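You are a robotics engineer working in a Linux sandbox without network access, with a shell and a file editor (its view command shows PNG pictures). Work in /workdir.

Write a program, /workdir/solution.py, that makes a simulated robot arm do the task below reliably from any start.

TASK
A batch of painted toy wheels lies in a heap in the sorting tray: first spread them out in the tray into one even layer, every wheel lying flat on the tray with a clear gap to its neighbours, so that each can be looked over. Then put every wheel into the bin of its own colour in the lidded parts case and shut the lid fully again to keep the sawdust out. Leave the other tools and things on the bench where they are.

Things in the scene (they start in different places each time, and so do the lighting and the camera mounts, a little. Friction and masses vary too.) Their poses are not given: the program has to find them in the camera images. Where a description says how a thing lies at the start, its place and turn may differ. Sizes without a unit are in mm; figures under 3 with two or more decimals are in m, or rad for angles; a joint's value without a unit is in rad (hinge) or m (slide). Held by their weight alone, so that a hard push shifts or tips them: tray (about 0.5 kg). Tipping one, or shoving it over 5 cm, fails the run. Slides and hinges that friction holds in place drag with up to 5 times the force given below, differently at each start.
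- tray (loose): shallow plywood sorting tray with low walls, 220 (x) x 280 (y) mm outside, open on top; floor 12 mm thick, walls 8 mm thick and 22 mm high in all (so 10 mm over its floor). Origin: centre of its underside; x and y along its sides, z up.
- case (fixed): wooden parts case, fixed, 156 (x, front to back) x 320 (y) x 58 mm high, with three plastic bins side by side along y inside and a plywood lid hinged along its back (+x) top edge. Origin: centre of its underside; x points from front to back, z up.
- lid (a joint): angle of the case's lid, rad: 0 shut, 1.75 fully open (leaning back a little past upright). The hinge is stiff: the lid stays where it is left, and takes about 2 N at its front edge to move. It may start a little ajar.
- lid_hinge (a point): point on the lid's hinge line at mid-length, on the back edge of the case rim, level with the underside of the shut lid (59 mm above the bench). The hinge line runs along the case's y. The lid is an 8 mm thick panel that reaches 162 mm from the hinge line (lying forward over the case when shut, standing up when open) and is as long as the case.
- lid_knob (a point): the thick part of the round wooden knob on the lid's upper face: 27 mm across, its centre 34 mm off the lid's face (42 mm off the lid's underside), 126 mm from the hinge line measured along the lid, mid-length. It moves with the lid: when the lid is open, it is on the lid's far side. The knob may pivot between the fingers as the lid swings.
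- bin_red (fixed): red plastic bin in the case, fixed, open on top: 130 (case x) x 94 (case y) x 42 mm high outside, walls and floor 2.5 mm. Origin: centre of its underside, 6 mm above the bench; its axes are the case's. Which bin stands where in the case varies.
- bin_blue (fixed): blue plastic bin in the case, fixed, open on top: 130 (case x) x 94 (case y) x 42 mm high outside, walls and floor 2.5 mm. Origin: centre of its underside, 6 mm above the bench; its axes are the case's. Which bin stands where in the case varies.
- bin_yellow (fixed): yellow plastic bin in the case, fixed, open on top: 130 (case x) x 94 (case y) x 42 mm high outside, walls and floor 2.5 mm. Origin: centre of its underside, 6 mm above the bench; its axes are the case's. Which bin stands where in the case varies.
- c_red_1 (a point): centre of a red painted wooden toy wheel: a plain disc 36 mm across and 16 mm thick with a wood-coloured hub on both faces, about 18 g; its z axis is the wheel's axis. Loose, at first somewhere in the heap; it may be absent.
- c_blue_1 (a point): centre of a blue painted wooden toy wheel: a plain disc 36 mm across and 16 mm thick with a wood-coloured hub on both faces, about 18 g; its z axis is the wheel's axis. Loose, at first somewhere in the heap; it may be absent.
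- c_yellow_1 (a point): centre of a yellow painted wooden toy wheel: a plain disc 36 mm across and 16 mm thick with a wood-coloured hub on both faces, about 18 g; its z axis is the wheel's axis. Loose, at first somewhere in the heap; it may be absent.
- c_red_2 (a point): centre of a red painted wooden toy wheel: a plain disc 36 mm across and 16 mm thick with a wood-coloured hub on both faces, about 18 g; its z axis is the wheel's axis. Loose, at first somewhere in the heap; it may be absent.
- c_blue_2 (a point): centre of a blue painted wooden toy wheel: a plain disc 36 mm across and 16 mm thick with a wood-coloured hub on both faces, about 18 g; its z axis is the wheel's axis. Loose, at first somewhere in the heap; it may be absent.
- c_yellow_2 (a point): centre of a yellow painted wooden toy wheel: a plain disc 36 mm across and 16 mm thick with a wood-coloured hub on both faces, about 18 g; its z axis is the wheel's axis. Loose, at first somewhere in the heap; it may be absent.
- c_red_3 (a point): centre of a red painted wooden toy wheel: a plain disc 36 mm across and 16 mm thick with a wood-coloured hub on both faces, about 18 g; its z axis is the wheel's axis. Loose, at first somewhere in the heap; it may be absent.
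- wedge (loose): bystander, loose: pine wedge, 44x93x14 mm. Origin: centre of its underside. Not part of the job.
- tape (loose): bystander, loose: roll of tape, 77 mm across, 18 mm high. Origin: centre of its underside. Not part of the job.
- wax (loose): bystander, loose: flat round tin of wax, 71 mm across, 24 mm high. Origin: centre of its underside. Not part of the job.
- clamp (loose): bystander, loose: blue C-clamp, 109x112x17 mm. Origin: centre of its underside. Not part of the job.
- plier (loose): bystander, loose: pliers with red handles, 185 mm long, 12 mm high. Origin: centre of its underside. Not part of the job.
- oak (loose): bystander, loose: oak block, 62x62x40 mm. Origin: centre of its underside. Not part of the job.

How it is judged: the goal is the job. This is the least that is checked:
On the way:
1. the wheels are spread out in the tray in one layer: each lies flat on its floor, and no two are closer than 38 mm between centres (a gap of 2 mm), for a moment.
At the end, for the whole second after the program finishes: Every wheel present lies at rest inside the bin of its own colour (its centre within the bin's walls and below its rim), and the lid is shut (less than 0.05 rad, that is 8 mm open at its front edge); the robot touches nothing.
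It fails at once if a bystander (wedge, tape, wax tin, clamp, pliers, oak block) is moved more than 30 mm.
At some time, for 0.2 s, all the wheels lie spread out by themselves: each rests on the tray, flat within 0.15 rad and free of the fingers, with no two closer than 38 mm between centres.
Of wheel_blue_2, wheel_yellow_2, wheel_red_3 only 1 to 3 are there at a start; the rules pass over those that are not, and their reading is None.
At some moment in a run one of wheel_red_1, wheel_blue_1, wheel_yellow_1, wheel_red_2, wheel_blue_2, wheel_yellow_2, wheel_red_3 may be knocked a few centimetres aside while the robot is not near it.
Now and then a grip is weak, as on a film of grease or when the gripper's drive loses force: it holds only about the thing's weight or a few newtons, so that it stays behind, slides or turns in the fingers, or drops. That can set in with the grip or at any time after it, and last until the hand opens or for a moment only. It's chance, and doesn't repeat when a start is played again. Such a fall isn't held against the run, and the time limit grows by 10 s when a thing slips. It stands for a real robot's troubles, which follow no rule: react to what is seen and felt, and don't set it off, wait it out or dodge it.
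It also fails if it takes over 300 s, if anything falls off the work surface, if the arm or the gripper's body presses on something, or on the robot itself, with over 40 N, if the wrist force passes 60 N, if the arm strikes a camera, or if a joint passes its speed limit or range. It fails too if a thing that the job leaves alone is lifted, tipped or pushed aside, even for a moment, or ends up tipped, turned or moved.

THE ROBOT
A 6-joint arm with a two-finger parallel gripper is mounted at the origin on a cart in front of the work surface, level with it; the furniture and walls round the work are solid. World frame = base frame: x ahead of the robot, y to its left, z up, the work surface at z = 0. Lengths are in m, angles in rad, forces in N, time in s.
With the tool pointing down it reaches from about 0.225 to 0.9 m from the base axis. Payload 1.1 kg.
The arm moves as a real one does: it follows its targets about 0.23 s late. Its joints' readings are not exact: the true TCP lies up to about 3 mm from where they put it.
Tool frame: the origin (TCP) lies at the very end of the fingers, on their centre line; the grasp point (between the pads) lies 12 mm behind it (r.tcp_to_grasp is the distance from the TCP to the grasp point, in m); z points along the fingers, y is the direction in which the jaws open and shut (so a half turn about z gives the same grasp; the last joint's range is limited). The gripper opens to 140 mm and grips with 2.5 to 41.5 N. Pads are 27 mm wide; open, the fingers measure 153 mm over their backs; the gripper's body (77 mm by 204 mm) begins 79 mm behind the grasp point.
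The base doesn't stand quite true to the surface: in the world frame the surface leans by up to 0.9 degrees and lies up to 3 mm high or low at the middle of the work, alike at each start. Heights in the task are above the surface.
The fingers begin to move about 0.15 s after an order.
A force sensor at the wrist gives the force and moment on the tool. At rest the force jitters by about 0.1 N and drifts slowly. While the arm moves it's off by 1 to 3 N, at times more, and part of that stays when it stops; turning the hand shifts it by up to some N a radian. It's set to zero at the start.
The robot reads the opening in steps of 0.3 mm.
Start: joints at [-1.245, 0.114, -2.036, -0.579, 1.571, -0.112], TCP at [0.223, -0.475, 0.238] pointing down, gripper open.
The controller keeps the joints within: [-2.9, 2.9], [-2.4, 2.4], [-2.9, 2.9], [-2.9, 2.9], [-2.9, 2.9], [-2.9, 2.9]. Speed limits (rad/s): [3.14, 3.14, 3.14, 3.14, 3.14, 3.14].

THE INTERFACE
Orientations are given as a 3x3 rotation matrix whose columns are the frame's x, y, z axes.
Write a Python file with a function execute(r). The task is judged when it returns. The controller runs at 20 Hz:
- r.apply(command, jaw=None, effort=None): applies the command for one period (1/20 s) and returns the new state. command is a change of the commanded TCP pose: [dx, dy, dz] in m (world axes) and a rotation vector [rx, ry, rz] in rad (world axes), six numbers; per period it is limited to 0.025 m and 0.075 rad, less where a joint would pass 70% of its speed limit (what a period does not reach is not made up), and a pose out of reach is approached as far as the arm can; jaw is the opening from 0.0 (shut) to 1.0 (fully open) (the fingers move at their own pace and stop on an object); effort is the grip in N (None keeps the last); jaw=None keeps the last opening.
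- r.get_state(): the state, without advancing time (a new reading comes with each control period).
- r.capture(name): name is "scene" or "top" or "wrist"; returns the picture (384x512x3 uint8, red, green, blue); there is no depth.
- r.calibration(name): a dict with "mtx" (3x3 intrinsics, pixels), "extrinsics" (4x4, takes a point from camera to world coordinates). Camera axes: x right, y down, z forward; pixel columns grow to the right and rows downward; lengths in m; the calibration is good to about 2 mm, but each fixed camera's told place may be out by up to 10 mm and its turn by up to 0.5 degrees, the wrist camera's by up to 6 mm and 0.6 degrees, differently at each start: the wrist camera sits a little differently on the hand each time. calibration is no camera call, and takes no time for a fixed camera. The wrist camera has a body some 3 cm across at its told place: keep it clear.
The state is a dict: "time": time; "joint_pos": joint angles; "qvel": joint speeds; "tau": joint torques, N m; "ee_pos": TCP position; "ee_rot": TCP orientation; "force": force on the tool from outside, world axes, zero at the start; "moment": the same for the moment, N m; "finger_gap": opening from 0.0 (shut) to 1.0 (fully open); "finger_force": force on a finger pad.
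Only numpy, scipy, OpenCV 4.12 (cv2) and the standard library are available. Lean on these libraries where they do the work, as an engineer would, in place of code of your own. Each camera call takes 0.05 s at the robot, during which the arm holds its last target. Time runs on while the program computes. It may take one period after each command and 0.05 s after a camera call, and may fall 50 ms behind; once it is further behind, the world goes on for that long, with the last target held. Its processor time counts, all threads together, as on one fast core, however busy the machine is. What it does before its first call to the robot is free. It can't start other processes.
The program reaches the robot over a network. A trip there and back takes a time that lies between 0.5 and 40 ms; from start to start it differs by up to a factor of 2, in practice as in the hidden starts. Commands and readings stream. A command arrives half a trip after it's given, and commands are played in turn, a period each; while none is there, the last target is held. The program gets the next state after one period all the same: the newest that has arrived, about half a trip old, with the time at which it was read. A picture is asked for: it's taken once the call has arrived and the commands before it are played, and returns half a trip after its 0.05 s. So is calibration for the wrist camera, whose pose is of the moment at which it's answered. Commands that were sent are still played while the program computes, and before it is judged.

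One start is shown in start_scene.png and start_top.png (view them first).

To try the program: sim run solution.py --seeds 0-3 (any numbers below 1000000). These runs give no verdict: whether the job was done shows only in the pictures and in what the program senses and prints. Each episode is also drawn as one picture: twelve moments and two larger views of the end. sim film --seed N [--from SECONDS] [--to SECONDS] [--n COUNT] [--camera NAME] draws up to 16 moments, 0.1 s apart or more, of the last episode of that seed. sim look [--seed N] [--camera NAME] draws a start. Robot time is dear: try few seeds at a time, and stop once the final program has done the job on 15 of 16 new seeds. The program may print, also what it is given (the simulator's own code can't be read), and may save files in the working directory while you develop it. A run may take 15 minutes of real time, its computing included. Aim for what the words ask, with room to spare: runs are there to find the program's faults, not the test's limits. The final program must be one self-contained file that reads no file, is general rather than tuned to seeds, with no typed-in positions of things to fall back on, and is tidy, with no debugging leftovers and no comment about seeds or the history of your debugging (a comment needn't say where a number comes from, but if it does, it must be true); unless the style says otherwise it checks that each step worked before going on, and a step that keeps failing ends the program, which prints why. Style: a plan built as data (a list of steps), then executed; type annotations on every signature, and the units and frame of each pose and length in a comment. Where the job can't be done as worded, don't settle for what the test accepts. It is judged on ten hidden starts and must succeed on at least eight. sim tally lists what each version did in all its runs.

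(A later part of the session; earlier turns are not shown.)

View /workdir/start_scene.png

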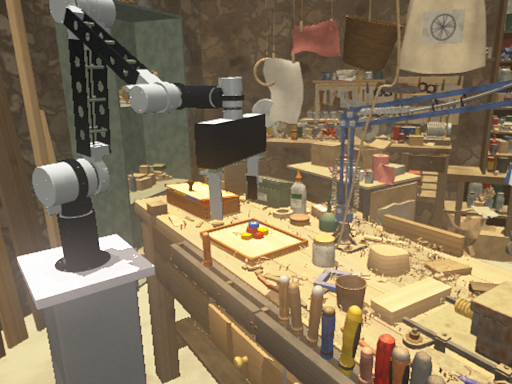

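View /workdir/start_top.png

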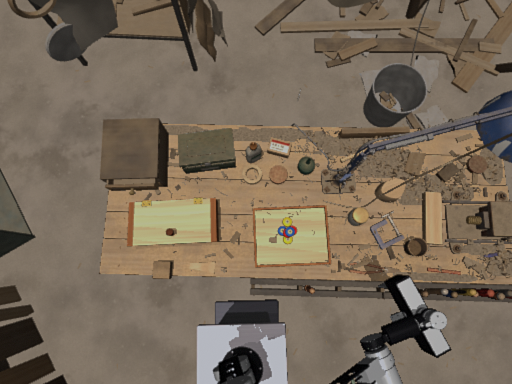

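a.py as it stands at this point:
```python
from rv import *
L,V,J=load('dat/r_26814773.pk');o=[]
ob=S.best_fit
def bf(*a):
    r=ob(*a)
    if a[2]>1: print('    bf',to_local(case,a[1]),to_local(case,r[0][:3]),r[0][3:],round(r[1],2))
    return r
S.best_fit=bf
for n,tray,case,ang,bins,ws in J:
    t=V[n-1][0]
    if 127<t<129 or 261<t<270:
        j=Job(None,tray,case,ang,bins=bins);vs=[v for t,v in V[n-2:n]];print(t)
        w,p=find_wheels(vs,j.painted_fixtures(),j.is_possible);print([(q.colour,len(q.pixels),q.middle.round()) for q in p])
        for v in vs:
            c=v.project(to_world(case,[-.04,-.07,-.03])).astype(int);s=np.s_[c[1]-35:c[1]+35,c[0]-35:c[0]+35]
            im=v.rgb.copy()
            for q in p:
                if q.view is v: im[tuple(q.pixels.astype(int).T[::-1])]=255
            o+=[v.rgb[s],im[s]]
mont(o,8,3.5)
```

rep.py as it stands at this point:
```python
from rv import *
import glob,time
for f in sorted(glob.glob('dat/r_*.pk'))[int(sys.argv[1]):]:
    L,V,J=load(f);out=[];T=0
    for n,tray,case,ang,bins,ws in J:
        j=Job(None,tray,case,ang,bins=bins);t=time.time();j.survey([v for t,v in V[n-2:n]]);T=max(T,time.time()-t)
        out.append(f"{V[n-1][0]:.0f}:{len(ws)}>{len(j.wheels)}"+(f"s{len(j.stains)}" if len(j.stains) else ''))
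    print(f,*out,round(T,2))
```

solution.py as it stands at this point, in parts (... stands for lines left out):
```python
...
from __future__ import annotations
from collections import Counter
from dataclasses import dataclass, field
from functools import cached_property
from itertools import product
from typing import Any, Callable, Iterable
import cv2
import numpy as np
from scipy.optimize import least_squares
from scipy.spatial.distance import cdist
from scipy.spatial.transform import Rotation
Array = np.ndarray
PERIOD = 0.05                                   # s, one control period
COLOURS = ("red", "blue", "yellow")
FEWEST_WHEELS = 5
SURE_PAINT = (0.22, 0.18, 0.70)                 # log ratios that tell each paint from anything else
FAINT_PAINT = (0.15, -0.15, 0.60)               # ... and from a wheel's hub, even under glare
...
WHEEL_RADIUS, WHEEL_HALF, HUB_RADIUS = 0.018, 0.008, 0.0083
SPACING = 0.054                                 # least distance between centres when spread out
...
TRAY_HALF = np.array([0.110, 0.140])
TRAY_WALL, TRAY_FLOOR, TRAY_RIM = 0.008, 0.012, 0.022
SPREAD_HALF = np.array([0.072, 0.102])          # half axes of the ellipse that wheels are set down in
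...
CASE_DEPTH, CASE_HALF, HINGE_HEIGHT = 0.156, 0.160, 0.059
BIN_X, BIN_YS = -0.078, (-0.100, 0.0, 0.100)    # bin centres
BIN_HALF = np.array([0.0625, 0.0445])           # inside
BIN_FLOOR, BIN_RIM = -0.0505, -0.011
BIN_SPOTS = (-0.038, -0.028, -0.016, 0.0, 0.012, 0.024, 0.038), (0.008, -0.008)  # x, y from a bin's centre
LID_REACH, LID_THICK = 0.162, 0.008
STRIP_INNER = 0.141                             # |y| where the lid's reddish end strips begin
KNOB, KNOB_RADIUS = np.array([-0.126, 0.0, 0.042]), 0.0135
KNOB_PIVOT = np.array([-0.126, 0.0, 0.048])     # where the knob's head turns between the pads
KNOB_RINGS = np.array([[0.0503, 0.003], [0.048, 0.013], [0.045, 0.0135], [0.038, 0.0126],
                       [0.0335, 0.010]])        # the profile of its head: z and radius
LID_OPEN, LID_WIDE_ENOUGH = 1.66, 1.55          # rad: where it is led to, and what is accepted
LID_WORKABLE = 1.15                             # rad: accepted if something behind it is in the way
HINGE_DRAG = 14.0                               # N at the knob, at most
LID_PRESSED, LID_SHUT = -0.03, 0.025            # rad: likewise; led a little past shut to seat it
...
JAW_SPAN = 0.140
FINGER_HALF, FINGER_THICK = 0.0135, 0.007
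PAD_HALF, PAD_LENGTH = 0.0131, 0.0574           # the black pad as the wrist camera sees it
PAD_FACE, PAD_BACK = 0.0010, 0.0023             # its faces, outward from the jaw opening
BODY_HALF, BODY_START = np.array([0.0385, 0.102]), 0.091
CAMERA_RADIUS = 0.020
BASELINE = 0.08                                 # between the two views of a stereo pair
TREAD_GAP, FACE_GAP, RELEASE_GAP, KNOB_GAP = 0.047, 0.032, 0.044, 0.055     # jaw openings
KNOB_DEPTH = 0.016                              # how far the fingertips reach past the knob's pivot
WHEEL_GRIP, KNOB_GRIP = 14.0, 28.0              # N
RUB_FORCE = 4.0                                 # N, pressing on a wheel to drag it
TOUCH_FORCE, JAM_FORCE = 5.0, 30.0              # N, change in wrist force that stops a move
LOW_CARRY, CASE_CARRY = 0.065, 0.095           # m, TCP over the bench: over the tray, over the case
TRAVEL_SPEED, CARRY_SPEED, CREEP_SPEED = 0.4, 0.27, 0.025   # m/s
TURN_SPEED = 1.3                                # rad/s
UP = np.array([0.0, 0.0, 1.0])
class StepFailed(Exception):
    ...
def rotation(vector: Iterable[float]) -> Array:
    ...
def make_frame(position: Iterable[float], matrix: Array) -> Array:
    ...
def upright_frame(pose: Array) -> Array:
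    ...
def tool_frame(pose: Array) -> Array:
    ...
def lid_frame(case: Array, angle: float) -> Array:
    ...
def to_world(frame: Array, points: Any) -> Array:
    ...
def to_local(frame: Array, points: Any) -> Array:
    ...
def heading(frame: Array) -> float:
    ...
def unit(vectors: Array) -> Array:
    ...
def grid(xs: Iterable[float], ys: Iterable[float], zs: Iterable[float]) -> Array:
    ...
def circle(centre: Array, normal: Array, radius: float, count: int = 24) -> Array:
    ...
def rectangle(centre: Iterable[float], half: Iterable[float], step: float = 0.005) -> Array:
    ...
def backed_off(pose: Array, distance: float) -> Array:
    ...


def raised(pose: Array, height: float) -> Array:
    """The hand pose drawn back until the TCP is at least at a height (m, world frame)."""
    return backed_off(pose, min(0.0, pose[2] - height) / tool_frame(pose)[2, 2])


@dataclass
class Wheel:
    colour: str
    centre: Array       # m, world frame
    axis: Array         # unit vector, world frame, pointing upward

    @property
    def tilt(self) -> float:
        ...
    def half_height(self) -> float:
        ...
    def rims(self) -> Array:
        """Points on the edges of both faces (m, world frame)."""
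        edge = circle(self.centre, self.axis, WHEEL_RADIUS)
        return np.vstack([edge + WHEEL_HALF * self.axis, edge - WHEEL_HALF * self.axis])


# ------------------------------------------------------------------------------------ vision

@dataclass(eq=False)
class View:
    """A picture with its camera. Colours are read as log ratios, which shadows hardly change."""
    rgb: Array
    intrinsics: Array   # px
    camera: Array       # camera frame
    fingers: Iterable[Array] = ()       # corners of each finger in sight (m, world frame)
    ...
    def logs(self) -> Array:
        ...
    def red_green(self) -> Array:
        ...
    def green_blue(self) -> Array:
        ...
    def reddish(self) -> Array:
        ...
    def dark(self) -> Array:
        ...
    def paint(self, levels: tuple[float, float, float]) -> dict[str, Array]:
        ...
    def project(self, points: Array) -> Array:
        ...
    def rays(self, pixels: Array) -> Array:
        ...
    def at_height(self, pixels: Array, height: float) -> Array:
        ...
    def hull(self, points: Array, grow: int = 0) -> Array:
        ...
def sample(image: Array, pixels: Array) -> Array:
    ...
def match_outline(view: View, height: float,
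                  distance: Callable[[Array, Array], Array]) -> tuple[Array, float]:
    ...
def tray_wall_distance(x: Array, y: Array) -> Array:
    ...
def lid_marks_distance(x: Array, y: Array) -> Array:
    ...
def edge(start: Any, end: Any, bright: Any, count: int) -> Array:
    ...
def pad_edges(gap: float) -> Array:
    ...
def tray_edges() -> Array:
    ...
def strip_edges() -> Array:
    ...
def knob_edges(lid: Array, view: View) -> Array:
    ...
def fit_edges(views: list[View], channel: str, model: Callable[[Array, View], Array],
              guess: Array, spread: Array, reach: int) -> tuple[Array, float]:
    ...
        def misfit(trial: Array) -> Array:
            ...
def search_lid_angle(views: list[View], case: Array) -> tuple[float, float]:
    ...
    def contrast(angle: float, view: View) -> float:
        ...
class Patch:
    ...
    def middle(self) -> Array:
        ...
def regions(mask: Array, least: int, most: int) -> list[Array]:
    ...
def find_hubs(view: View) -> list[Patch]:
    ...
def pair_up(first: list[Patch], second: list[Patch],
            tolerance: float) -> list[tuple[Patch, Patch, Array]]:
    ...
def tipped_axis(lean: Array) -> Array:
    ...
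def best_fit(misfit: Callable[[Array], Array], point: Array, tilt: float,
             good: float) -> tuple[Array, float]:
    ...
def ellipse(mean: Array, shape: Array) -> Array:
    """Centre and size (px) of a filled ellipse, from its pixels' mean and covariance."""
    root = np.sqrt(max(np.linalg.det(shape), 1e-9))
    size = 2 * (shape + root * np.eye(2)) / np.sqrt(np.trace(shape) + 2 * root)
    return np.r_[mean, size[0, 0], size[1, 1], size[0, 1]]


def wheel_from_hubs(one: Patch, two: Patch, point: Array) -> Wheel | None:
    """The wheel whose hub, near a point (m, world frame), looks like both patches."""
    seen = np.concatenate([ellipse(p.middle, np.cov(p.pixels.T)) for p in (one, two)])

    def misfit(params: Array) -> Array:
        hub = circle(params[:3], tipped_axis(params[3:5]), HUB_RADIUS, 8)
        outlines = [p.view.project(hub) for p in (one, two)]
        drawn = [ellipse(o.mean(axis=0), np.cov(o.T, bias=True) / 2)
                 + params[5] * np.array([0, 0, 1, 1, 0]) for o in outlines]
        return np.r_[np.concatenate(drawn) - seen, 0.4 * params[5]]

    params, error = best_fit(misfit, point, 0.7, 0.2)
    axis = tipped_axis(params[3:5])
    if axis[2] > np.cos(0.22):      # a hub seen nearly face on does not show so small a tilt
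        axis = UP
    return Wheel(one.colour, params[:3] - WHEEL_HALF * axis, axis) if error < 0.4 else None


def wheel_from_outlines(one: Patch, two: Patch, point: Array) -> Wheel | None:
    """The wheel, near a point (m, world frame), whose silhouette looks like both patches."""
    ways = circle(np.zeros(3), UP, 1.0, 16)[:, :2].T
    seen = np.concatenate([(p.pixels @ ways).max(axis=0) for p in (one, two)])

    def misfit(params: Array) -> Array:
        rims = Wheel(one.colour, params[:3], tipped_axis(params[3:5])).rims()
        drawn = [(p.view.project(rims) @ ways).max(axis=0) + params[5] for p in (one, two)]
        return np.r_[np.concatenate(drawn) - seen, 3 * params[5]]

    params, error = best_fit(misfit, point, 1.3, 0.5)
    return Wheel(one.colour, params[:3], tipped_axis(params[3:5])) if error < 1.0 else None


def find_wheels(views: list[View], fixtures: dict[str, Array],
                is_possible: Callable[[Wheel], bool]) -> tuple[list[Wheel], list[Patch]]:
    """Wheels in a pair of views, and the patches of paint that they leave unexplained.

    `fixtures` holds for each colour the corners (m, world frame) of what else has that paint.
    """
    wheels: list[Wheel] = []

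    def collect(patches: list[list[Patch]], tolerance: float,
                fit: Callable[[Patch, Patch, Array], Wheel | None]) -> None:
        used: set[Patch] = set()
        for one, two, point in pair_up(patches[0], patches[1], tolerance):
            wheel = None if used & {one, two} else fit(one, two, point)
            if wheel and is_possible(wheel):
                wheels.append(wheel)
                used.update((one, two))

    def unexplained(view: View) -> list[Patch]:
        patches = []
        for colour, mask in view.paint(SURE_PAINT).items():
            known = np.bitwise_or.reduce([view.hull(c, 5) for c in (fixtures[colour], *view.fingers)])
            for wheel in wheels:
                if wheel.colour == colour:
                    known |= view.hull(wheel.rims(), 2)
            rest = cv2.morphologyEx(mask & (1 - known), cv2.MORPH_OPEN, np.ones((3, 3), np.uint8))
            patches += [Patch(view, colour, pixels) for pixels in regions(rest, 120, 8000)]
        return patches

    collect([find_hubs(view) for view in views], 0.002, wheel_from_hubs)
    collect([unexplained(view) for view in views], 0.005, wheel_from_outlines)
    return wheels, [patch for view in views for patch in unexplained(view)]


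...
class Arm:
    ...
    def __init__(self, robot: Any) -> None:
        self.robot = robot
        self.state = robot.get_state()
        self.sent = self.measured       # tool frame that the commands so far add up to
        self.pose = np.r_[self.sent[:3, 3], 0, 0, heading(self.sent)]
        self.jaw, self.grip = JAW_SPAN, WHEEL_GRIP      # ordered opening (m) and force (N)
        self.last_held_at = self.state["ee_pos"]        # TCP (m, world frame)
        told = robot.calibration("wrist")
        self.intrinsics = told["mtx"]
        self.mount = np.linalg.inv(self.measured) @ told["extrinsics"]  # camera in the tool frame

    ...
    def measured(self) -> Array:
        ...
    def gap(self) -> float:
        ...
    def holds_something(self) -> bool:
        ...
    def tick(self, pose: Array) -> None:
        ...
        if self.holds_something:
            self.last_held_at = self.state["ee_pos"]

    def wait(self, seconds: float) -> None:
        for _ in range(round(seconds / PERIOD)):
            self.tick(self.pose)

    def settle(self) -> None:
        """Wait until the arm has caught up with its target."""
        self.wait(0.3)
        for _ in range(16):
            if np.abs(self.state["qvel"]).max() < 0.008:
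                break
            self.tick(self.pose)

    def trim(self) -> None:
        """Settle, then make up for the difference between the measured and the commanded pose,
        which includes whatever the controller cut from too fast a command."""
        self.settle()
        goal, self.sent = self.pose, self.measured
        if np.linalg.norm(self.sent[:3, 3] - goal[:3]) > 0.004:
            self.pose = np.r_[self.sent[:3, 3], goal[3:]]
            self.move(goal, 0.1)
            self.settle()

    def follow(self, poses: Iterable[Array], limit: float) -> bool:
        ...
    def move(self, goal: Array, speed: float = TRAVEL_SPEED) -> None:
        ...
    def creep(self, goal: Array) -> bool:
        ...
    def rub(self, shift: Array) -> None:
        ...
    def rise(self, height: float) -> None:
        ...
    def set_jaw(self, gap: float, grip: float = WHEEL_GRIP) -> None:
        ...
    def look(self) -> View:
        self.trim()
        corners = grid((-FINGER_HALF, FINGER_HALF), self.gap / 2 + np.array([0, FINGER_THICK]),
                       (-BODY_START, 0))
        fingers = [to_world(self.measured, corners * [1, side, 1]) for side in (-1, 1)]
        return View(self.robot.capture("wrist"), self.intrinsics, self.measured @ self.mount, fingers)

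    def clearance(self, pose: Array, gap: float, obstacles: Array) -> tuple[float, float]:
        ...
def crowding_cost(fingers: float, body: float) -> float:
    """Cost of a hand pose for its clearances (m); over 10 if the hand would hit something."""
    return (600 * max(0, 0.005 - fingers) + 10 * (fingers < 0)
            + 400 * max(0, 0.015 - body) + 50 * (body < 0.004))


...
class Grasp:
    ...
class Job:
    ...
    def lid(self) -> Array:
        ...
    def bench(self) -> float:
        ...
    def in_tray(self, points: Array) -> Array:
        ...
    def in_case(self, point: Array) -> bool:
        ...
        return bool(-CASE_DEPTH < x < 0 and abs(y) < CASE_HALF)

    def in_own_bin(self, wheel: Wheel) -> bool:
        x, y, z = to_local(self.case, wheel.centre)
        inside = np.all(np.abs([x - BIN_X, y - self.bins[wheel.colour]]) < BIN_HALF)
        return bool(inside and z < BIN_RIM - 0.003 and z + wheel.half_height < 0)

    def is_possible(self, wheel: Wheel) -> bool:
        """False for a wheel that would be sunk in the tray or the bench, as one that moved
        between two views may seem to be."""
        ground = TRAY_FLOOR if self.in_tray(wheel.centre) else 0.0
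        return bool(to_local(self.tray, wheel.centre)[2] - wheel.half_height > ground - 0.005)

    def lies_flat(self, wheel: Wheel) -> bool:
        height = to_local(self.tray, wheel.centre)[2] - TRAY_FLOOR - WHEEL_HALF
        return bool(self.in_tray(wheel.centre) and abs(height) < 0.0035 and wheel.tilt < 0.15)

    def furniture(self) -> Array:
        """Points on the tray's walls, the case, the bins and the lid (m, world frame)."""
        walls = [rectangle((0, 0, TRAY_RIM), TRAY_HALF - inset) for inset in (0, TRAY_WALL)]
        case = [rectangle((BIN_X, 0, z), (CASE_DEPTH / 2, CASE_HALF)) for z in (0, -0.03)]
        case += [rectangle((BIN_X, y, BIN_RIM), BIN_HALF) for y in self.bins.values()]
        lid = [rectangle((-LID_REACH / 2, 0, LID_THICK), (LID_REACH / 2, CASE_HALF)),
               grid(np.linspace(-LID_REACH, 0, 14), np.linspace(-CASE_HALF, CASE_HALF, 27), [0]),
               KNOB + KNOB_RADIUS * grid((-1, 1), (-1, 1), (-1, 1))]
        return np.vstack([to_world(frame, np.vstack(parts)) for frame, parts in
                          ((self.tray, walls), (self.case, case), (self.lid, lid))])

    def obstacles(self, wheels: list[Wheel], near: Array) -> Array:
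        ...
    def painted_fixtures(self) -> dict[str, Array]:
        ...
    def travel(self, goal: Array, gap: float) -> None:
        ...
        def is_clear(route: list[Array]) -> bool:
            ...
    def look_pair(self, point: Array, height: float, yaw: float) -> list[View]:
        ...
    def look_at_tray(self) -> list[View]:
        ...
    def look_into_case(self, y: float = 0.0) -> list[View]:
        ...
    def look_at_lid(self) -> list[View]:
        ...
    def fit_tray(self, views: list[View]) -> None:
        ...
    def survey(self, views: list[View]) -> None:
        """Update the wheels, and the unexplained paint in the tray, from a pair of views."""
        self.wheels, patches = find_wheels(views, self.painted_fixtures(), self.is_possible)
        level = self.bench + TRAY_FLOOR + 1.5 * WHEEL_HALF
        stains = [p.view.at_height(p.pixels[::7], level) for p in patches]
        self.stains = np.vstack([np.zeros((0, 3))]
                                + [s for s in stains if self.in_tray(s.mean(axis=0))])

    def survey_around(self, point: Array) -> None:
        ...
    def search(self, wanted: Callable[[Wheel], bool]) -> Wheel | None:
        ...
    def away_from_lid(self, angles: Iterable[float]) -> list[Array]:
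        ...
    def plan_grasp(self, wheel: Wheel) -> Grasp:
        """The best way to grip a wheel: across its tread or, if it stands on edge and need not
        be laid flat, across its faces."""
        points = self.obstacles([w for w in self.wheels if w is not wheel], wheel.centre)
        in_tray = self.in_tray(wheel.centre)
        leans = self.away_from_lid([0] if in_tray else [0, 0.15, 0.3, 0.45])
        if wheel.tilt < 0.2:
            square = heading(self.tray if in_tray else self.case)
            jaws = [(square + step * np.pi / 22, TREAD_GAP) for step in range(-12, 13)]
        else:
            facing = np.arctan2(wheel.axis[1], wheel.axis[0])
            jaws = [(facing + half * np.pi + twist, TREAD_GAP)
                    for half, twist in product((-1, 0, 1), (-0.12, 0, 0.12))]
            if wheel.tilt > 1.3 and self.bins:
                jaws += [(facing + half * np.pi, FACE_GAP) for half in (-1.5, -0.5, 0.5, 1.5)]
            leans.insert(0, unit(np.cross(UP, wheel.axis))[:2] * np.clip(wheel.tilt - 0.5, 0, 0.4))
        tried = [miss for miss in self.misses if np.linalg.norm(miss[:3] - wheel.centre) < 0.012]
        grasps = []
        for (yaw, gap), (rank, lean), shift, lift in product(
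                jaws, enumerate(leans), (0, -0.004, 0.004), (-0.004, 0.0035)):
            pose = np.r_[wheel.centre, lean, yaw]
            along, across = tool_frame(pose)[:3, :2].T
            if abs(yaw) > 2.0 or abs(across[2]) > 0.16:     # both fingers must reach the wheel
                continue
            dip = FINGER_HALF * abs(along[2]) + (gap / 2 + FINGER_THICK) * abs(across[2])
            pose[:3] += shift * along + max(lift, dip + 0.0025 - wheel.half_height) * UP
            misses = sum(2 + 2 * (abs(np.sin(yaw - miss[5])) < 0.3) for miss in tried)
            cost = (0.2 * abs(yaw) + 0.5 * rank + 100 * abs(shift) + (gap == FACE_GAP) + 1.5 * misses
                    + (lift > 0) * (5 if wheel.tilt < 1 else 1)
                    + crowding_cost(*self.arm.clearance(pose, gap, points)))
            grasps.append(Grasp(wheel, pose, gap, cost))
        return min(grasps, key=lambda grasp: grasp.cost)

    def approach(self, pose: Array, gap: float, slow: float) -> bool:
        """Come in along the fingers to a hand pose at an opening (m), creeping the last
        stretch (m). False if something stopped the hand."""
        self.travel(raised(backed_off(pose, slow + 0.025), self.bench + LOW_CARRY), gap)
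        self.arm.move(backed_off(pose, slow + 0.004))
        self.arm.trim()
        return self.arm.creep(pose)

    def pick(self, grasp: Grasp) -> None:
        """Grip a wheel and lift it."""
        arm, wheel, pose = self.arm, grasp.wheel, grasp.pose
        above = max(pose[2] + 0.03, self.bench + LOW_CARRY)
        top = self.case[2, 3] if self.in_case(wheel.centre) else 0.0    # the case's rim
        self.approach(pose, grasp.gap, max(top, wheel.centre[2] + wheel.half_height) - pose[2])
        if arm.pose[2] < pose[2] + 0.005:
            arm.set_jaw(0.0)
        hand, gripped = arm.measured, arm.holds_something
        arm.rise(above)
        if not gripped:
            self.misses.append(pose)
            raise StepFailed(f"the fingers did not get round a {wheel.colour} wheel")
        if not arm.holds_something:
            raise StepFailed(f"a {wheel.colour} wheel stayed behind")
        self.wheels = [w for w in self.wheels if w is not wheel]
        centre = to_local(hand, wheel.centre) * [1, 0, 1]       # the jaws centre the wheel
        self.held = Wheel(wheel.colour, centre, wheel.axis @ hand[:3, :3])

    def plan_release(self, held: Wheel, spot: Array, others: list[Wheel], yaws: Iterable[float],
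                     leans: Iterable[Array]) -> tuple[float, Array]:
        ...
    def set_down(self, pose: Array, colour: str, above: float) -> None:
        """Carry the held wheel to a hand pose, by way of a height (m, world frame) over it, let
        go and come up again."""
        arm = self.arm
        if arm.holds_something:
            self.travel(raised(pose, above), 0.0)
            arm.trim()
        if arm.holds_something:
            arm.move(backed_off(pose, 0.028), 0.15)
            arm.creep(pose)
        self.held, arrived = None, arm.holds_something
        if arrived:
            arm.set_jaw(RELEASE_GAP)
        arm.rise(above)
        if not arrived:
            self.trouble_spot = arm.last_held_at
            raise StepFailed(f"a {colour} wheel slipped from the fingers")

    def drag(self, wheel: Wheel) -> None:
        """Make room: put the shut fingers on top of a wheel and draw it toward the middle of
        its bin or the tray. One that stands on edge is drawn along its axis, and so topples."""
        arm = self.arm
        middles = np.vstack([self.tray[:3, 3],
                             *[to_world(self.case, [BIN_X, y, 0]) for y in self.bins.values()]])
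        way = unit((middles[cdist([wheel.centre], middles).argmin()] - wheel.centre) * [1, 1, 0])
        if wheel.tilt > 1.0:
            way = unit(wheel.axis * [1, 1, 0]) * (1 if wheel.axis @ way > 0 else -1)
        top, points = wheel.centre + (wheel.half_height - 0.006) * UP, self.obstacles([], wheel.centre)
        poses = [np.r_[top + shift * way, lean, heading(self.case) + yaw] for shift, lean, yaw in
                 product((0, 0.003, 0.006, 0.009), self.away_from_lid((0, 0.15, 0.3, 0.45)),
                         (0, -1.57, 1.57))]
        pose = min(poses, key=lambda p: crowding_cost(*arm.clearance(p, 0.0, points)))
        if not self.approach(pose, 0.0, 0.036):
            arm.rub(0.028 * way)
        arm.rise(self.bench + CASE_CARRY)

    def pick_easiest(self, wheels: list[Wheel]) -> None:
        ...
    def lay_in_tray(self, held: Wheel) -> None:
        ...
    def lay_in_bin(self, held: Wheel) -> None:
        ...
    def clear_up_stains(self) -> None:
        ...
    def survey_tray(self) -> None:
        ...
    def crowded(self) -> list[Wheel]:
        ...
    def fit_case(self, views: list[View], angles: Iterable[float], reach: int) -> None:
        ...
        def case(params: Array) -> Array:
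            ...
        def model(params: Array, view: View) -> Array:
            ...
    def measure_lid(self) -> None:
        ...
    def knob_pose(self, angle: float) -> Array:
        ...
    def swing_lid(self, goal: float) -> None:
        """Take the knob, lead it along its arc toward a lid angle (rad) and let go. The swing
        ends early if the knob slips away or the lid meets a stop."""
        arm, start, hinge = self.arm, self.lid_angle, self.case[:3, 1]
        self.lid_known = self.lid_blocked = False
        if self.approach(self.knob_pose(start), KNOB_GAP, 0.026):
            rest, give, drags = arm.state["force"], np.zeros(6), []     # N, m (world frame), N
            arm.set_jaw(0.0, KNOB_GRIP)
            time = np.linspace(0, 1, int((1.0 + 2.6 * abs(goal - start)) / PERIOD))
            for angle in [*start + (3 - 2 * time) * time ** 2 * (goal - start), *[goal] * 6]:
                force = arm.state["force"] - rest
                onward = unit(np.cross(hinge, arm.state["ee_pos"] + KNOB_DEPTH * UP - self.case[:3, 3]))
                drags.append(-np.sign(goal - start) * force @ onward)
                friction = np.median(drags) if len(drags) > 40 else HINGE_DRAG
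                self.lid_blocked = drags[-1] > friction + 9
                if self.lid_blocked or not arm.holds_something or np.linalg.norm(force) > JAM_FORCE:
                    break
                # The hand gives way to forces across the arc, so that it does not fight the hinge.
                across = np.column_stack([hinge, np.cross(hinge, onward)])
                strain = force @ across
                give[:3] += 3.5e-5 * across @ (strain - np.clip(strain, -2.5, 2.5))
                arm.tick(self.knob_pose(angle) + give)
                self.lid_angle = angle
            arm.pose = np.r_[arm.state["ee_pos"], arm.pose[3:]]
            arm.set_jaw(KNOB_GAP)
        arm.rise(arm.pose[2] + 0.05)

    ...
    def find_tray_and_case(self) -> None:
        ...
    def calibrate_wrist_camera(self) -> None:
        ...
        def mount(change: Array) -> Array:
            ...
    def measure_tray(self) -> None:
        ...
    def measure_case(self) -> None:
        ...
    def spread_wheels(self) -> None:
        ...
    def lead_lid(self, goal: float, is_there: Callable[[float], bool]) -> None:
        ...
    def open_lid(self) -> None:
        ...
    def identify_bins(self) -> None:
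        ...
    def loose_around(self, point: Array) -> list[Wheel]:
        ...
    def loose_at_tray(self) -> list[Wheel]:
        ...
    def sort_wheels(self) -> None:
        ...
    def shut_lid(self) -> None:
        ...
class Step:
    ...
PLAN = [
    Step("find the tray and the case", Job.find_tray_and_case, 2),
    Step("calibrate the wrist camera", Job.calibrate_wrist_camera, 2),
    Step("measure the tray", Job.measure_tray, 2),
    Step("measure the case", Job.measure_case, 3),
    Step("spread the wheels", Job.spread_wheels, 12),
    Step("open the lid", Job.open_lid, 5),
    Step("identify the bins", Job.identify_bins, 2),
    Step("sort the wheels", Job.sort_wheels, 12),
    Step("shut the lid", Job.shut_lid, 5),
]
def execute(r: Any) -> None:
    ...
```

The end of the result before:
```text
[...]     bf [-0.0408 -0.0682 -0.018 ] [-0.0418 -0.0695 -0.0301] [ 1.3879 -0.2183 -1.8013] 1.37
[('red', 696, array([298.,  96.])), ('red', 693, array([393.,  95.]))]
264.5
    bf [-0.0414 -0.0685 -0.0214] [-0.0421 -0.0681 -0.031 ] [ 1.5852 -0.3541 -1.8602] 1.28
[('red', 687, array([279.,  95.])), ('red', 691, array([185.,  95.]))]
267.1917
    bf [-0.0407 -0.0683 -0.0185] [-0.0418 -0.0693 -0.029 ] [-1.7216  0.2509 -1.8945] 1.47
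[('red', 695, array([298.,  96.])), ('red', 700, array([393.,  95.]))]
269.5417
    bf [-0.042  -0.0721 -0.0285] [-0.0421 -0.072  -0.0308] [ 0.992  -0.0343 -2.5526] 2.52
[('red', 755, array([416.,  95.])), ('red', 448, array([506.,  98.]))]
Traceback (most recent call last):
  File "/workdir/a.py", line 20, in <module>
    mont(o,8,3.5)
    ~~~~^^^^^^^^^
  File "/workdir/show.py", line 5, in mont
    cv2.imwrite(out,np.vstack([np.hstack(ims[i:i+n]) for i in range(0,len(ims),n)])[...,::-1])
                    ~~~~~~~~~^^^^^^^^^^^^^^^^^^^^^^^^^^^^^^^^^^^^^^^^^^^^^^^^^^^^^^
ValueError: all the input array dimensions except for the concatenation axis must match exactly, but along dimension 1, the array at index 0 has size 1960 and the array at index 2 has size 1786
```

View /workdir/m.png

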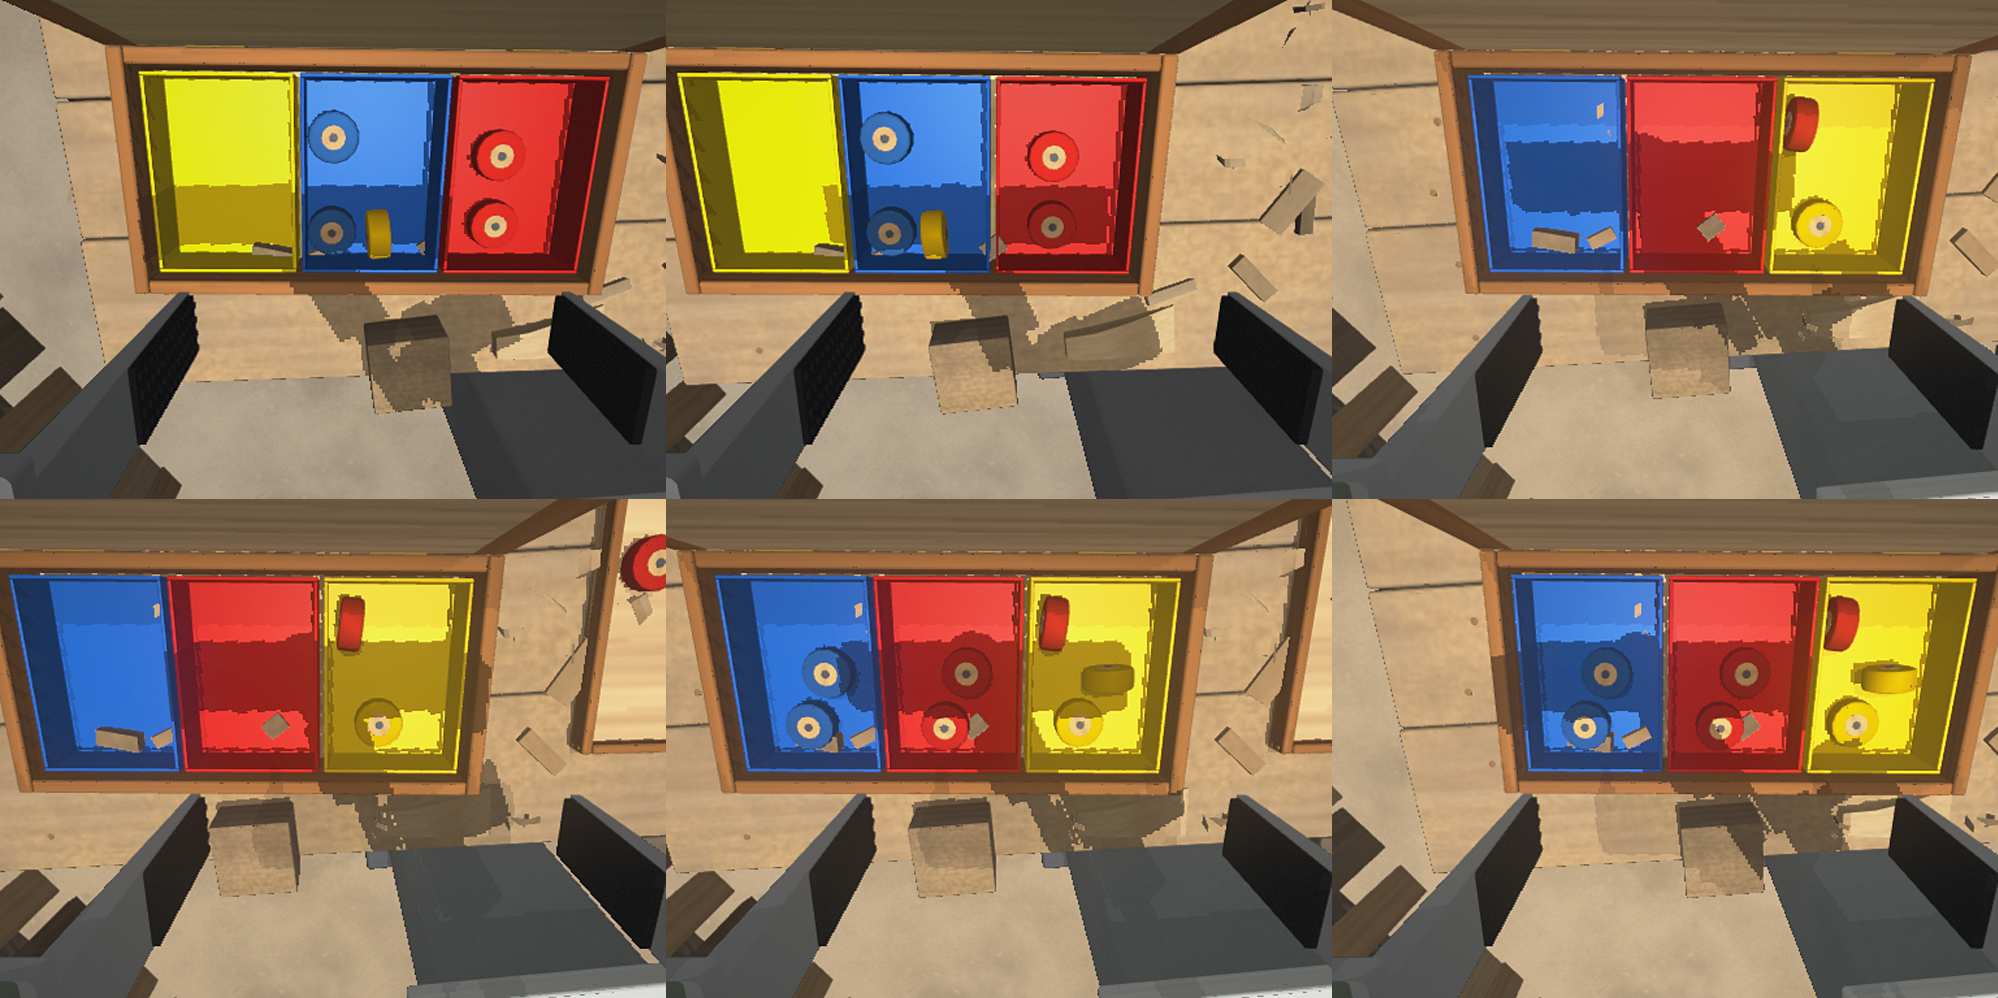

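```bash
cd /workdir; cat > a.py <<'E'
exec(open('ed.py').read())
rep("np.concatenate(drawn) - seen, 3 * params[5]]","np.concatenate(drawn) - seen, 1.5 * (params[5] + 1)]   # paint masks run small")
rep('''    return Wheel(one.colour, params[:3], tipped_axis(params[3:5])) if error < 1.0 else None''','''    return Wheel(one.colour, params[:3], tipped_axis(params[3:5])), error / 0.8''')
rep('''    return Wheel(one.colour, params[:3] - WHEEL_HALF * axis, axis) if error < 0.4 else None''','''    return Wheel(one.colour, params[:3] - WHEEL_HALF * axis, axis), error / 0.4''')
rep('''-> Wheel | None:
    """The wheel whose hub, near a point (m, world frame), looks like both patches."""''','''-> tuple[Wheel, float]:
    """The wheel whose hub, near a point (m, world frame), looks most like both patches, and
    the doubt about it: under 1 is a good fit."""''')
rep('''-> Wheel | None:
    """The wheel, near a point (m, world frame), whose silhouette looks like both patches."""''','''-> tuple[Wheel, float]:
    """The wheel, near a point (m, world frame), whose silhouette looks most like both patches,
    and the doubt about it: under 1 is a good fit."""''')
rep("is_possible: Callable[[Wheel], bool])","is_credible: Callable[[Wheel, float], bool])")
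rep("Callable[[Patch, Patch, Array], Wheel | None]","Callable[[Patch, Patch, Array], tuple[Wheel, float]]")
rep('''            wheel = None if used & {one, two} else fit(one, two, point)
            if wheel and is_possible(wheel):
''','''            if used & {one, two}:
                continue
            wheel, doubt = fit(one, two, point)
            if is_credible(wheel, doubt):
''')
between("    def is_possible","    def lies_flat",'''    def is_credible(self, wheel: Wheel, doubt: float) -> bool:
        """Whether to believe a fitted wheel. One that moved between two views may seem sunk in
        the tray or the bench; paint in a bin of another colour can only be a wheel."""
        ground = TRAY_FLOOR if self.in_tray(wheel.centre) else 0.0
        bottom = to_local(self.tray, wheel.centre)[2] - wheel.half_height
        foreign = self.bins and self.in_case(wheel.centre) and not self.in_own_bin(wheel)
        return bool(bottom > ground - 0.005 and doubt < (2.2 if foreign else 1.0))

''')
rep("self.painted_fixtures(), self.is_possible","self.painted_fixtures(), self.is_credible")
between("        walls = [rectangle","        lid = [rectangle",'''        insets = np.array([0, 0.004, 0.008])        # closer than a finger is thick
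        walls = [rectangle((0, 0, TRAY_RIM), TRAY_HALF - inset) for inset in insets]
        outside = np.array([CASE_DEPTH / 2, CASE_HALF])
        case = [rectangle((BIN_X, 0, 0), outside - inset) for inset in insets]
        case += [rectangle((BIN_X, 0, z), outside) for z in (-0.025, -0.05)]
        for y in self.bins.values():
            case += [rectangle((BIN_X, y, BIN_RIM), BIN_HALF + inset) for inset in insets[:2]]
            case += [rectangle((BIN_X, y, BIN_FLOOR + z), BIN_HALF) for z in (0.005, 0.02)]
''')
rep("10 * (fingers < 0)","10 * (fingers < 0.0008)")
rep('''        which includes whatever the controller cut from too fast a command."""
        self.settle()
''','''        which includes whatever the controller cut from too fast a command."""
        if not self.settle(2 * TOUCH_FORCE):
            raise StepFailed("the hand ran into something")
''')
between("    def settle(self)","    def trim",'''    def settle(self, limit: float = np.inf) -> bool:
        """Wait until the arm has caught up with its target. If the wrist force comes to differ
        by a limit (N) from that of the free hand, draw back and return False."""
        for count in range(22):
            if np.linalg.norm(self.state["force"] - self.free_force) > limit:
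                self.tick(backed_off(self.pose, 0.02))
                self.wait(0.4)
                return False
            if count >= 6 and np.abs(self.state["qvel"]).max() < 0.008:
                break
            self.tick(self.pose)
        return True

''')
rep('''        told = robot.calibration("wrist")
''','''        self.free_force = self.state["force"]           # wrist reading out of contact (N, world frame)
        told = robot.calibration("wrist")
''')
rep('''        self.trim()
        corners''','''        self.trim()
        self.free_force = self.state["force"]
        corners''')
rep('''        top = self.case[2, 3] if self.in_case(wheel.centre) else 0.0    # the case's rim
        self.approach(pose, grasp.gap, max(top, wheel.centre[2] + wheel.half_height) - pose[2])
''','''        self.approach(pose, grasp.gap, wheel.centre[2] + wheel.half_height)
''')
between("    def approach(","    def pick(self",'''    def approach(self, pose: Array, gap: float, top: float) -> bool:
        """Come in along the fingers to a hand pose at an opening (m), creeping from over the
        height (m, world frame) at which they could first touch. False if they did touch."""
        if self.in_case(pose[:3]):
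            top = max(top, self.case[2, 3])
        hover = raised(pose, top + 0.004 + fingertip_dip(pose, gap))
        self.travel(raised(backed_off(hover, 0.02), self.bench + LOW_CARRY), gap)
        self.arm.move(hover)
        self.arm.trim()
        return self.arm.creep(pose)

''')
rep("self.approach(pose, 0.0, 0.036)","self.approach(pose, 0.0, pose[2] + 0.03)")
rep("self.approach(self.knob_pose(start), KNOB_GAP, 0.026)","self.approach(pose, KNOB_GAP, pose[2] + KNOB_DEPTH + 0.01)")
rep("        self.lid_known = self.lid_blocked = False\n","        pose = self.knob_pose(start)\n        self.lid_known = self.lid_blocked = False\n")
rep('''            dip = FINGER_HALF * abs(along[2]) + (gap / 2 + FINGER_THICK) * abs(across[2])
            pose[:3] += shift * along + max(lift, dip + 0.0025 - wheel.half_height) * UP
''','''            lowest = fingertip_dip(pose, gap) + 0.0025 - wheel.half_height
            pose[:3] += shift * along + max(lift, lowest) * UP
''')
rep('''@dataclass
class Wheel''','''def fingertip_dip(pose: Array, gap: float) -> float:
    """How far (m) the lowest finger corner lies under the TCP, at a hand pose and opening (m)."""
    return float(np.abs(tool_frame(pose)[2, :2]) @ [FINGER_HALF, gap / 2 + FINGER_THICK])


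@dataclass
class Wheel''')
rep('''        arm = self.arm
        if arm.holds_something:
            self.travel(raised(pose, above), 0.0)''','''        arm = self.arm
        if arm.holds_something:
            self.travel(raised(pose, above), 0.0)''')
save()
E
python3 a.py; python3 rep.py 0 | tr ' ' '\n' | awk -F'[:>s]' '/pk/{printf "\n%s ",$0;next} NF>2 && $2!=$3{printf "%s ",$0}'; echo
cat solution.py dbg.py injA.py > devA.py; sim run devA.py --seeds 12,13,14 | grep -v -e "fit " -e ": done"
```

```text

dat/r_24480366.pk 
dat/r_24730329.pk 
dat/r_24772546.pk 13:3>2s478 
dat/r_24784985.pk 53:4>5 66:4>5 90:4>5 101:3>4 112:2>3 125:1>2 137:0>1 
dat/r_25172394.pk 13:4>3s507 22:5>4s471 
dat/r_25184938.pk 53:5>4s829 
dat/r_25187583.pk 
dat/r_25207828.pk 
dat/r_25420685.pk 
dat/r_25430257.pk 
dat/r_25469015.pk 
dat/r_25632959.pk 
dat/r_25812137.pk 162:2>3 227:6>7 230:3>4 238:6>7 246:6>7 250:3>4 260:6>7 269:6>7 272:3>4 281:6>7 290:6>7 293:3>4 304:6>7 312:6>7 315:3>4 
dat/r_25926908.pk 
dat/r_26406286.pk 
dat/r_26425098.pk 
dat/r_26472440.pk 
dat/r_26716049.pk 149:3>4 179:4>5 
dat/r_26775031.pk 
dat/r_26814773.pk 128:1>2s145 141:2>3s362 166:2>3 174:2>3 180:2>3 188:2>3 198:2>3 262:5>6 264:4>5 267:5>6 273:1>2 
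seed 12: ran (232.42 s, 2.23 s of it while the program computed)
  peaks (forces smoothed over 0.04 s; joint_speed as a share of its limit): {'wrist_N': 27.88, 'joint_speed': 0.48}
  printed:
      [13.1] b[-3,24,52] stains 441
      [23.6] r[6,23,36] b[33,-98,20] stains 437
      [34.0] r[-47,-74,21] y[20,41,20] b[-13,25,20] b[33,-98,20] r[15,3,20] stains 0
      [46.0] b[-14,26,20] y[20,41,21] r[-47,-74,21] b[33,-98,20] r[71,-25,20] stains 0
      [56.4] b[-64,55,20] r[-47,-74,19] b[33,-98,20] y[20,41,20] r[71,-25,20] stains 0
      [68.0] swung 1.66
       search [1.64  0.866]
      [70.7] lid 1.64
      [77.5] b[-64,55,19] r[-47,-74,19] y[19,41,20] b[33,-97,20] r[71,-25,19] stains 0
      INJECT drop blue 83.3 [-0.1201 -0.158   0.023 ]
     84.6 s  sort the wheels, try 1: a blue wheel slipped from the fingers
      [87.2] b[-121,-86,-40] stains 0
      force stop 91.4 [ 0.4599  0.207   0.028   0.      0.     -0.0856]
      [94.6] drag
     94.6 s  sort the wheels, try 2: there was no room to grip a blue wheel
      [97.1] b[-94,-95,-40] stains 0
      force stop 106.0 [ 0.4693  0.3009  0.0184  0.      0.     -0.0856]
      [110.8] r[-47,-74,20] y[20,41,19] r[71,-25,20] b[33,-98,20] stains 0
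      INJECT drop red 116.7 [-0.1146 -0.2162  0.0263]
    117.9 s  sort the wheels, try 3: a red wheel slipped from the fingers
      [120.5] b[-116,8,-41] r[-117,-241,-50] stains 0
      force stop 128.5 [ 0.4647  0.2012  0.0174  0.      0.     -0.0856]
      [133.1] y[20,41,20] b[33,-98,21] r[71,-25,20] stains 0
    136.8 s  sort the wheels, try 4: a yellow wheel stayed behind
      [139.7] r[71,-25,20] y[19,41,20] b[33,-98,20] stains 0
      [153.6] b[33,-98,20] y[19,41,19] stains 0
      INJECT drop yellow 159.9 [-0.0872 -0.121   0.0339]
    161.5 s  sort the wheels, try 5: a yellow wheel slipped from the fingers
      [164.2] b[-116,8,-39] r[-76,-108,-40] r[-122,-103,-40] y[-34,-67,-23]1.3 stains 0
      [168.7] drag
    168.7 s  sort the wheels, try 6: there was no room to grip a yellow wheel
      [171.8] r[-122,-103,-40] r[-76,-108,-41] b[-116,8,-40] y[-34,-67,-30]1.55 stains 0
      force stop 176.3 [ 0.5447  0.2156  0.0497 -0.0385 -0.4484 -0.0856]
      [179.4] drag
    179.4 s  sort the wheels, try 7: there was no room to grip a yellow wheel
      [182.4] b[-116,8,-40] r[-122,-103,-40] r[-76,-108,-40] y[-33,-87,-40] stains 0
      [197.6] b[33,-98,20] stains 0
      [213.0]  stains 0
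      [216.9] y[-117,109,-39] b[-76,-8,-40] b[-116,8,-40] r[-122,-103,-40] r[-76,-108,-40] stains 0
      [228.3] swung -0.03
       search [0.    1.271]
      [230.9] lid 0.013
      saved dat/r_27161925.pk
seed 13: ran (290.66 s, 3.19 s of it while the program computed)
  peaks (forces smoothed over 0.04 s; joint_speed as a share of its limit): {'wrist_N': 24.1, 'joint_speed': 0.47}
  printed:
      [12.6] y[-16,105,20] b[7,71,52] r[-24,31,19] stains 460
      [23.4] r[2,66,36] r[-24,31,19] b[-31,-98,21] y[-16,106,20] stains 409
      [34.0] y[-16,105,21] b[11,46,20] b[-31,-98,21] r[58,-66,21] y[-20,68,20] r[15,84,20] r[-24,31,20] stains 0
      [45.5] r[-70,-17,21] y[-20,67,20] b[-31,-98,21] r[15,84,20] b[11,46,20] r[57,-65,21] y[-16,105,20] stains 0
      [57.5] y[-17,106,20] r[-71,-17,21] y[-20,68,20] b[-31,-97,21] r[25,109,19] r[58,-66,20] b[72,23,20] stains 0
      [68.9] r[25,109,20] b[-31,-98,21] r[-71,-17,21] y[-7,24,21] y[-17,106,21] r[58,-66,20] b[72,23,20] stains 0
      [79.0] r[-71,-17,21] y[-48,79,21] b[-31,-98,20] y[-7,24,20] r[58,-66,20] r[25,110,19] b[72,23,20] stains 0
      [90.2] swung 1.66
       search [1.65  0.958]
      [92.9] lid 1.65
      [99.3] r[-71,-17,20] y[-48,79,19] b[-31,-98,20] r[25,110,19] y[-7,24,19] b[72,23,20] r[58,-66,21] stains 0
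      INJECT drop red 104.8 [-0.1072 -0.1577  0.023 ]
    106.0 s  sort the wheels, try 1: a red wheel slipped from the fingers
      [108.6] r[-112,-73,-33]0.31 stains 207
      [112.4] drag
    112.4 s  sort the wheels, try 2: there was no room to grip a red wheel
      [115.0] r[-113,-73,-41] stains 328
      force stop 119.3 [ 0.4483  0.1842  0.0281  0.      0.     -0.1128]
      [122.6] drag
    122.6 s  sort the wheels, try 3: there was no room to grip a red wheel
      [125.3]  stains 330
      [128.5] y[-48,79,20] b[-31,-98,20] y[-7,24,20] r[25,110,19] b[72,23,20] r[58,-66,20] stains 0
      INJECT drop yellow 133.7 [-0.0919 -0.216   0.0348]
    134.7 s  sort the wheels, try 4: a yellow wheel slipped from the fingers
      [137.2] r[-90,-89,-40] stains 415
      [150.1] r[25,109,20] b[-31,-98,20] y[-7,24,20] b[72,23,20] r[58,-66,21] stains 0
      force stop 158.5 [ 0.4438  0.1664  0.0314  0.      0.     -0.1128]
      [162.6] b[-31,-98,21] r[25,109,20] r[57,-66,21] b[72,23,20] stains 0
    166.4 s  sort the wheels, try 5: a red wheel stayed behind
      [169.2] b[-31,-97,21] r[25,109,20] b[72,23,20] r[57,-66,21] stains 0
      INJECT drop blue 175.6 [-0.118  -0.1142  0.0351]
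    177.0 s  sort the wheels, try 6: a blue wheel slipped from the fingers
      [179.7] b[-118,1,-24] y[-114,-100,-40] y[-120,-127,-29]1.56 stains 0
      force stop 187.8 [ 0.4662  0.3652  0.0181  0.      0.     -0.1128]
      [192.6] b[-31,-98,20] r[25,109,20] r[57,-66,20] stains 0
      [207.0] b[-31,-98,21] r[25,109,20] stains 0
    211.2 s  sort the wheels, try 7: a blue wheel stayed behind
      [214.3] b[-32,-97,21] r[25,109,20] stains 0
      force stop 225.1 [ 0.5022  0.3447  0.0233 -0.0338 -0.2981 -0.1128]
      [230.1] r[25,110,20] stains 0
      [246.3]  stains 0
      [249.9] b[-117,109,-40] b[-78,92,-40] y[-114,-100,-40] r[-112,9,-40] r[-77,-8,-40] r[-37,9,-40] stains 0
      [252.6] r[-113,9,-41] b[-79,93,-41] r[-77,-7,-41] r[-37,10,-41] y[-115,-100,-41] stains 0
      [255.3] y[-120,-111,-30]1.56 y[-114,-100,-40] r[-112,9,-39] b[-117,109,-39] r[-77,-8,-39] b[-78,92,-40] r[-37,9,-40] stains 0
      [257.6] b[-78,92,-38] r[-76,-8,-40] r[-112,9,-38] b[-116,109,-38] r[-36,9,-39] stains 0
      [260.8] y[-116,-100,-42] stains 0
      [263.9]  stains 0
      [266.9]  stains 0
      [271.6] b[-116,110,-39] y[-114,-99,-40] r[-76,-7,-40] r[-112,10,-39] stains 0
      [274.6] b[-77,92,-37] b[-116,109,-37] stains 0
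    note: a dropped wheel was not seen again; it may stand on edge in its bin
      [286.4] swung -0.03
       search [0.02  1.086]
      [289.1] lid 0.001
      saved dat/r_27226756.pk
seed 14: ran (228.49 s, 2.4 s of it while the program computed)
  peaks (forces smoothed over 0.04 s; joint_speed as a share of its limit): {'wrist_N': 15.21, 'joint_speed': 0.47}
  printed:
      [13.1] y[16,69,20] r[15,27,37] r[-23,5,21] stains 394
      [23.6] y[15,69,20] b[-4,37,21] r[-22,5,21] r[-31,-98,21] r[15,5,21] y[34,37,20] stains 0
      [36.4] r[-31,-98,21] r[-22,5,21] b[-4,37,21] r[15,5,21] y[34,37,21] y[49,-72,22] stains 0
      [46.8] r[-31,-98,21] b[-4,37,21] r[-22,5,21] y[49,-73,21] y[65,55,21] r[15,4,20] stains 0
      [57.4] r[-33,96,20] r[-22,5,22] y[65,55,21] r[-31,-98,21] y[20,-39,21] b[-4,37,20] stains 0
      [67.9] r[-71,-18,22] r[-31,-98,22] y[20,-39,22] r[-33,96,21] b[-4,37,21] y[65,55,21] stains 0
      [79.1] swung 1.66
       search [1.66  0.453]
      [81.9] lid 1.66
      [88.4] r[-33,96,20] r[-31,-98,21] r[-71,-18,20] y[20,-39,21] y[65,55,20] b[-4,37,20] stains 0
      [101.2] r[-33,96,20] r[-31,-98,21] y[65,55,21] b[-4,37,21] y[20,-39,21] stains 0
      INJECT drop yellow 107.2 [-0.1189 -0.1696  0.0344]
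    108.4 s  sort the wheels, try 1: a yellow wheel slipped from the fingers
      [111.1] r[-115,-92,-40] y[-114,-122,-30]1.54 stains 0
      force stop 114.9 [0.4661 0.134  0.048  0.     0.     0.0578]
      [118.1] drag
    118.1 s  sort the wheels, try 2: there was no room to grip a yellow wheel
      [120.8] r[-113,-71,-42] y[-121,-100,-30]1.56 stains 106
      force stop 128.8 [0.4608 0.2641 0.0343 0.     0.     0.0578]
      [133.5] y[20,-39,21] r[-31,-98,21] r[-33,96,20] b[-4,37,20] stains 0
      INJECT drop yellow 139.3 [-0.0728 -0.1919  0.0214]
    140.9 s  sort the wheels, try 3: a yellow wheel slipped from the fingers
      [143.8] y[-68,-94,-41] stains 48
      [157.3] r[-31,-98,21] r[-33,96,20] b[-4,37,21] stains 0
      INJECT drop blue 163.3 [-0.1003 -0.1125  0.0348]
    164.8 s  sort the wheels, try 4: a blue wheel slipped from the fingers
      [167.4] r[-112,-71,-39] b[-106,-15,-39] y[-65,8,-39] stains 0
      force stop 177.3 [ 0.4545  0.3635  0.0241  0.0058 -0.0998  0.0578]
      [182.4] r[-31,-98,21] r[-33,96,20] stains 0
      [195.3] r[-31,-98,21] stains 0
      [209.0]  stains 0
      [212.8] b[-116,109,-39] y[-65,8,-40] r[-112,-71,-40] r[-63,-92,-40] r[-84,-113,-30]0.65 stains 0
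      [224.3] swung -0.03
       search [0.02  0.832]
      [226.9] lid 0.002
      saved dat/r_27148070.pk
seed 12 drawn, picture: /workdir/pics/film_28_12.png
seed 13 drawn, picture: /workdir/pics/film_28_13.png
seed 14 drawn, picture: /workdir/pics/film_28_14.png
3 run
```

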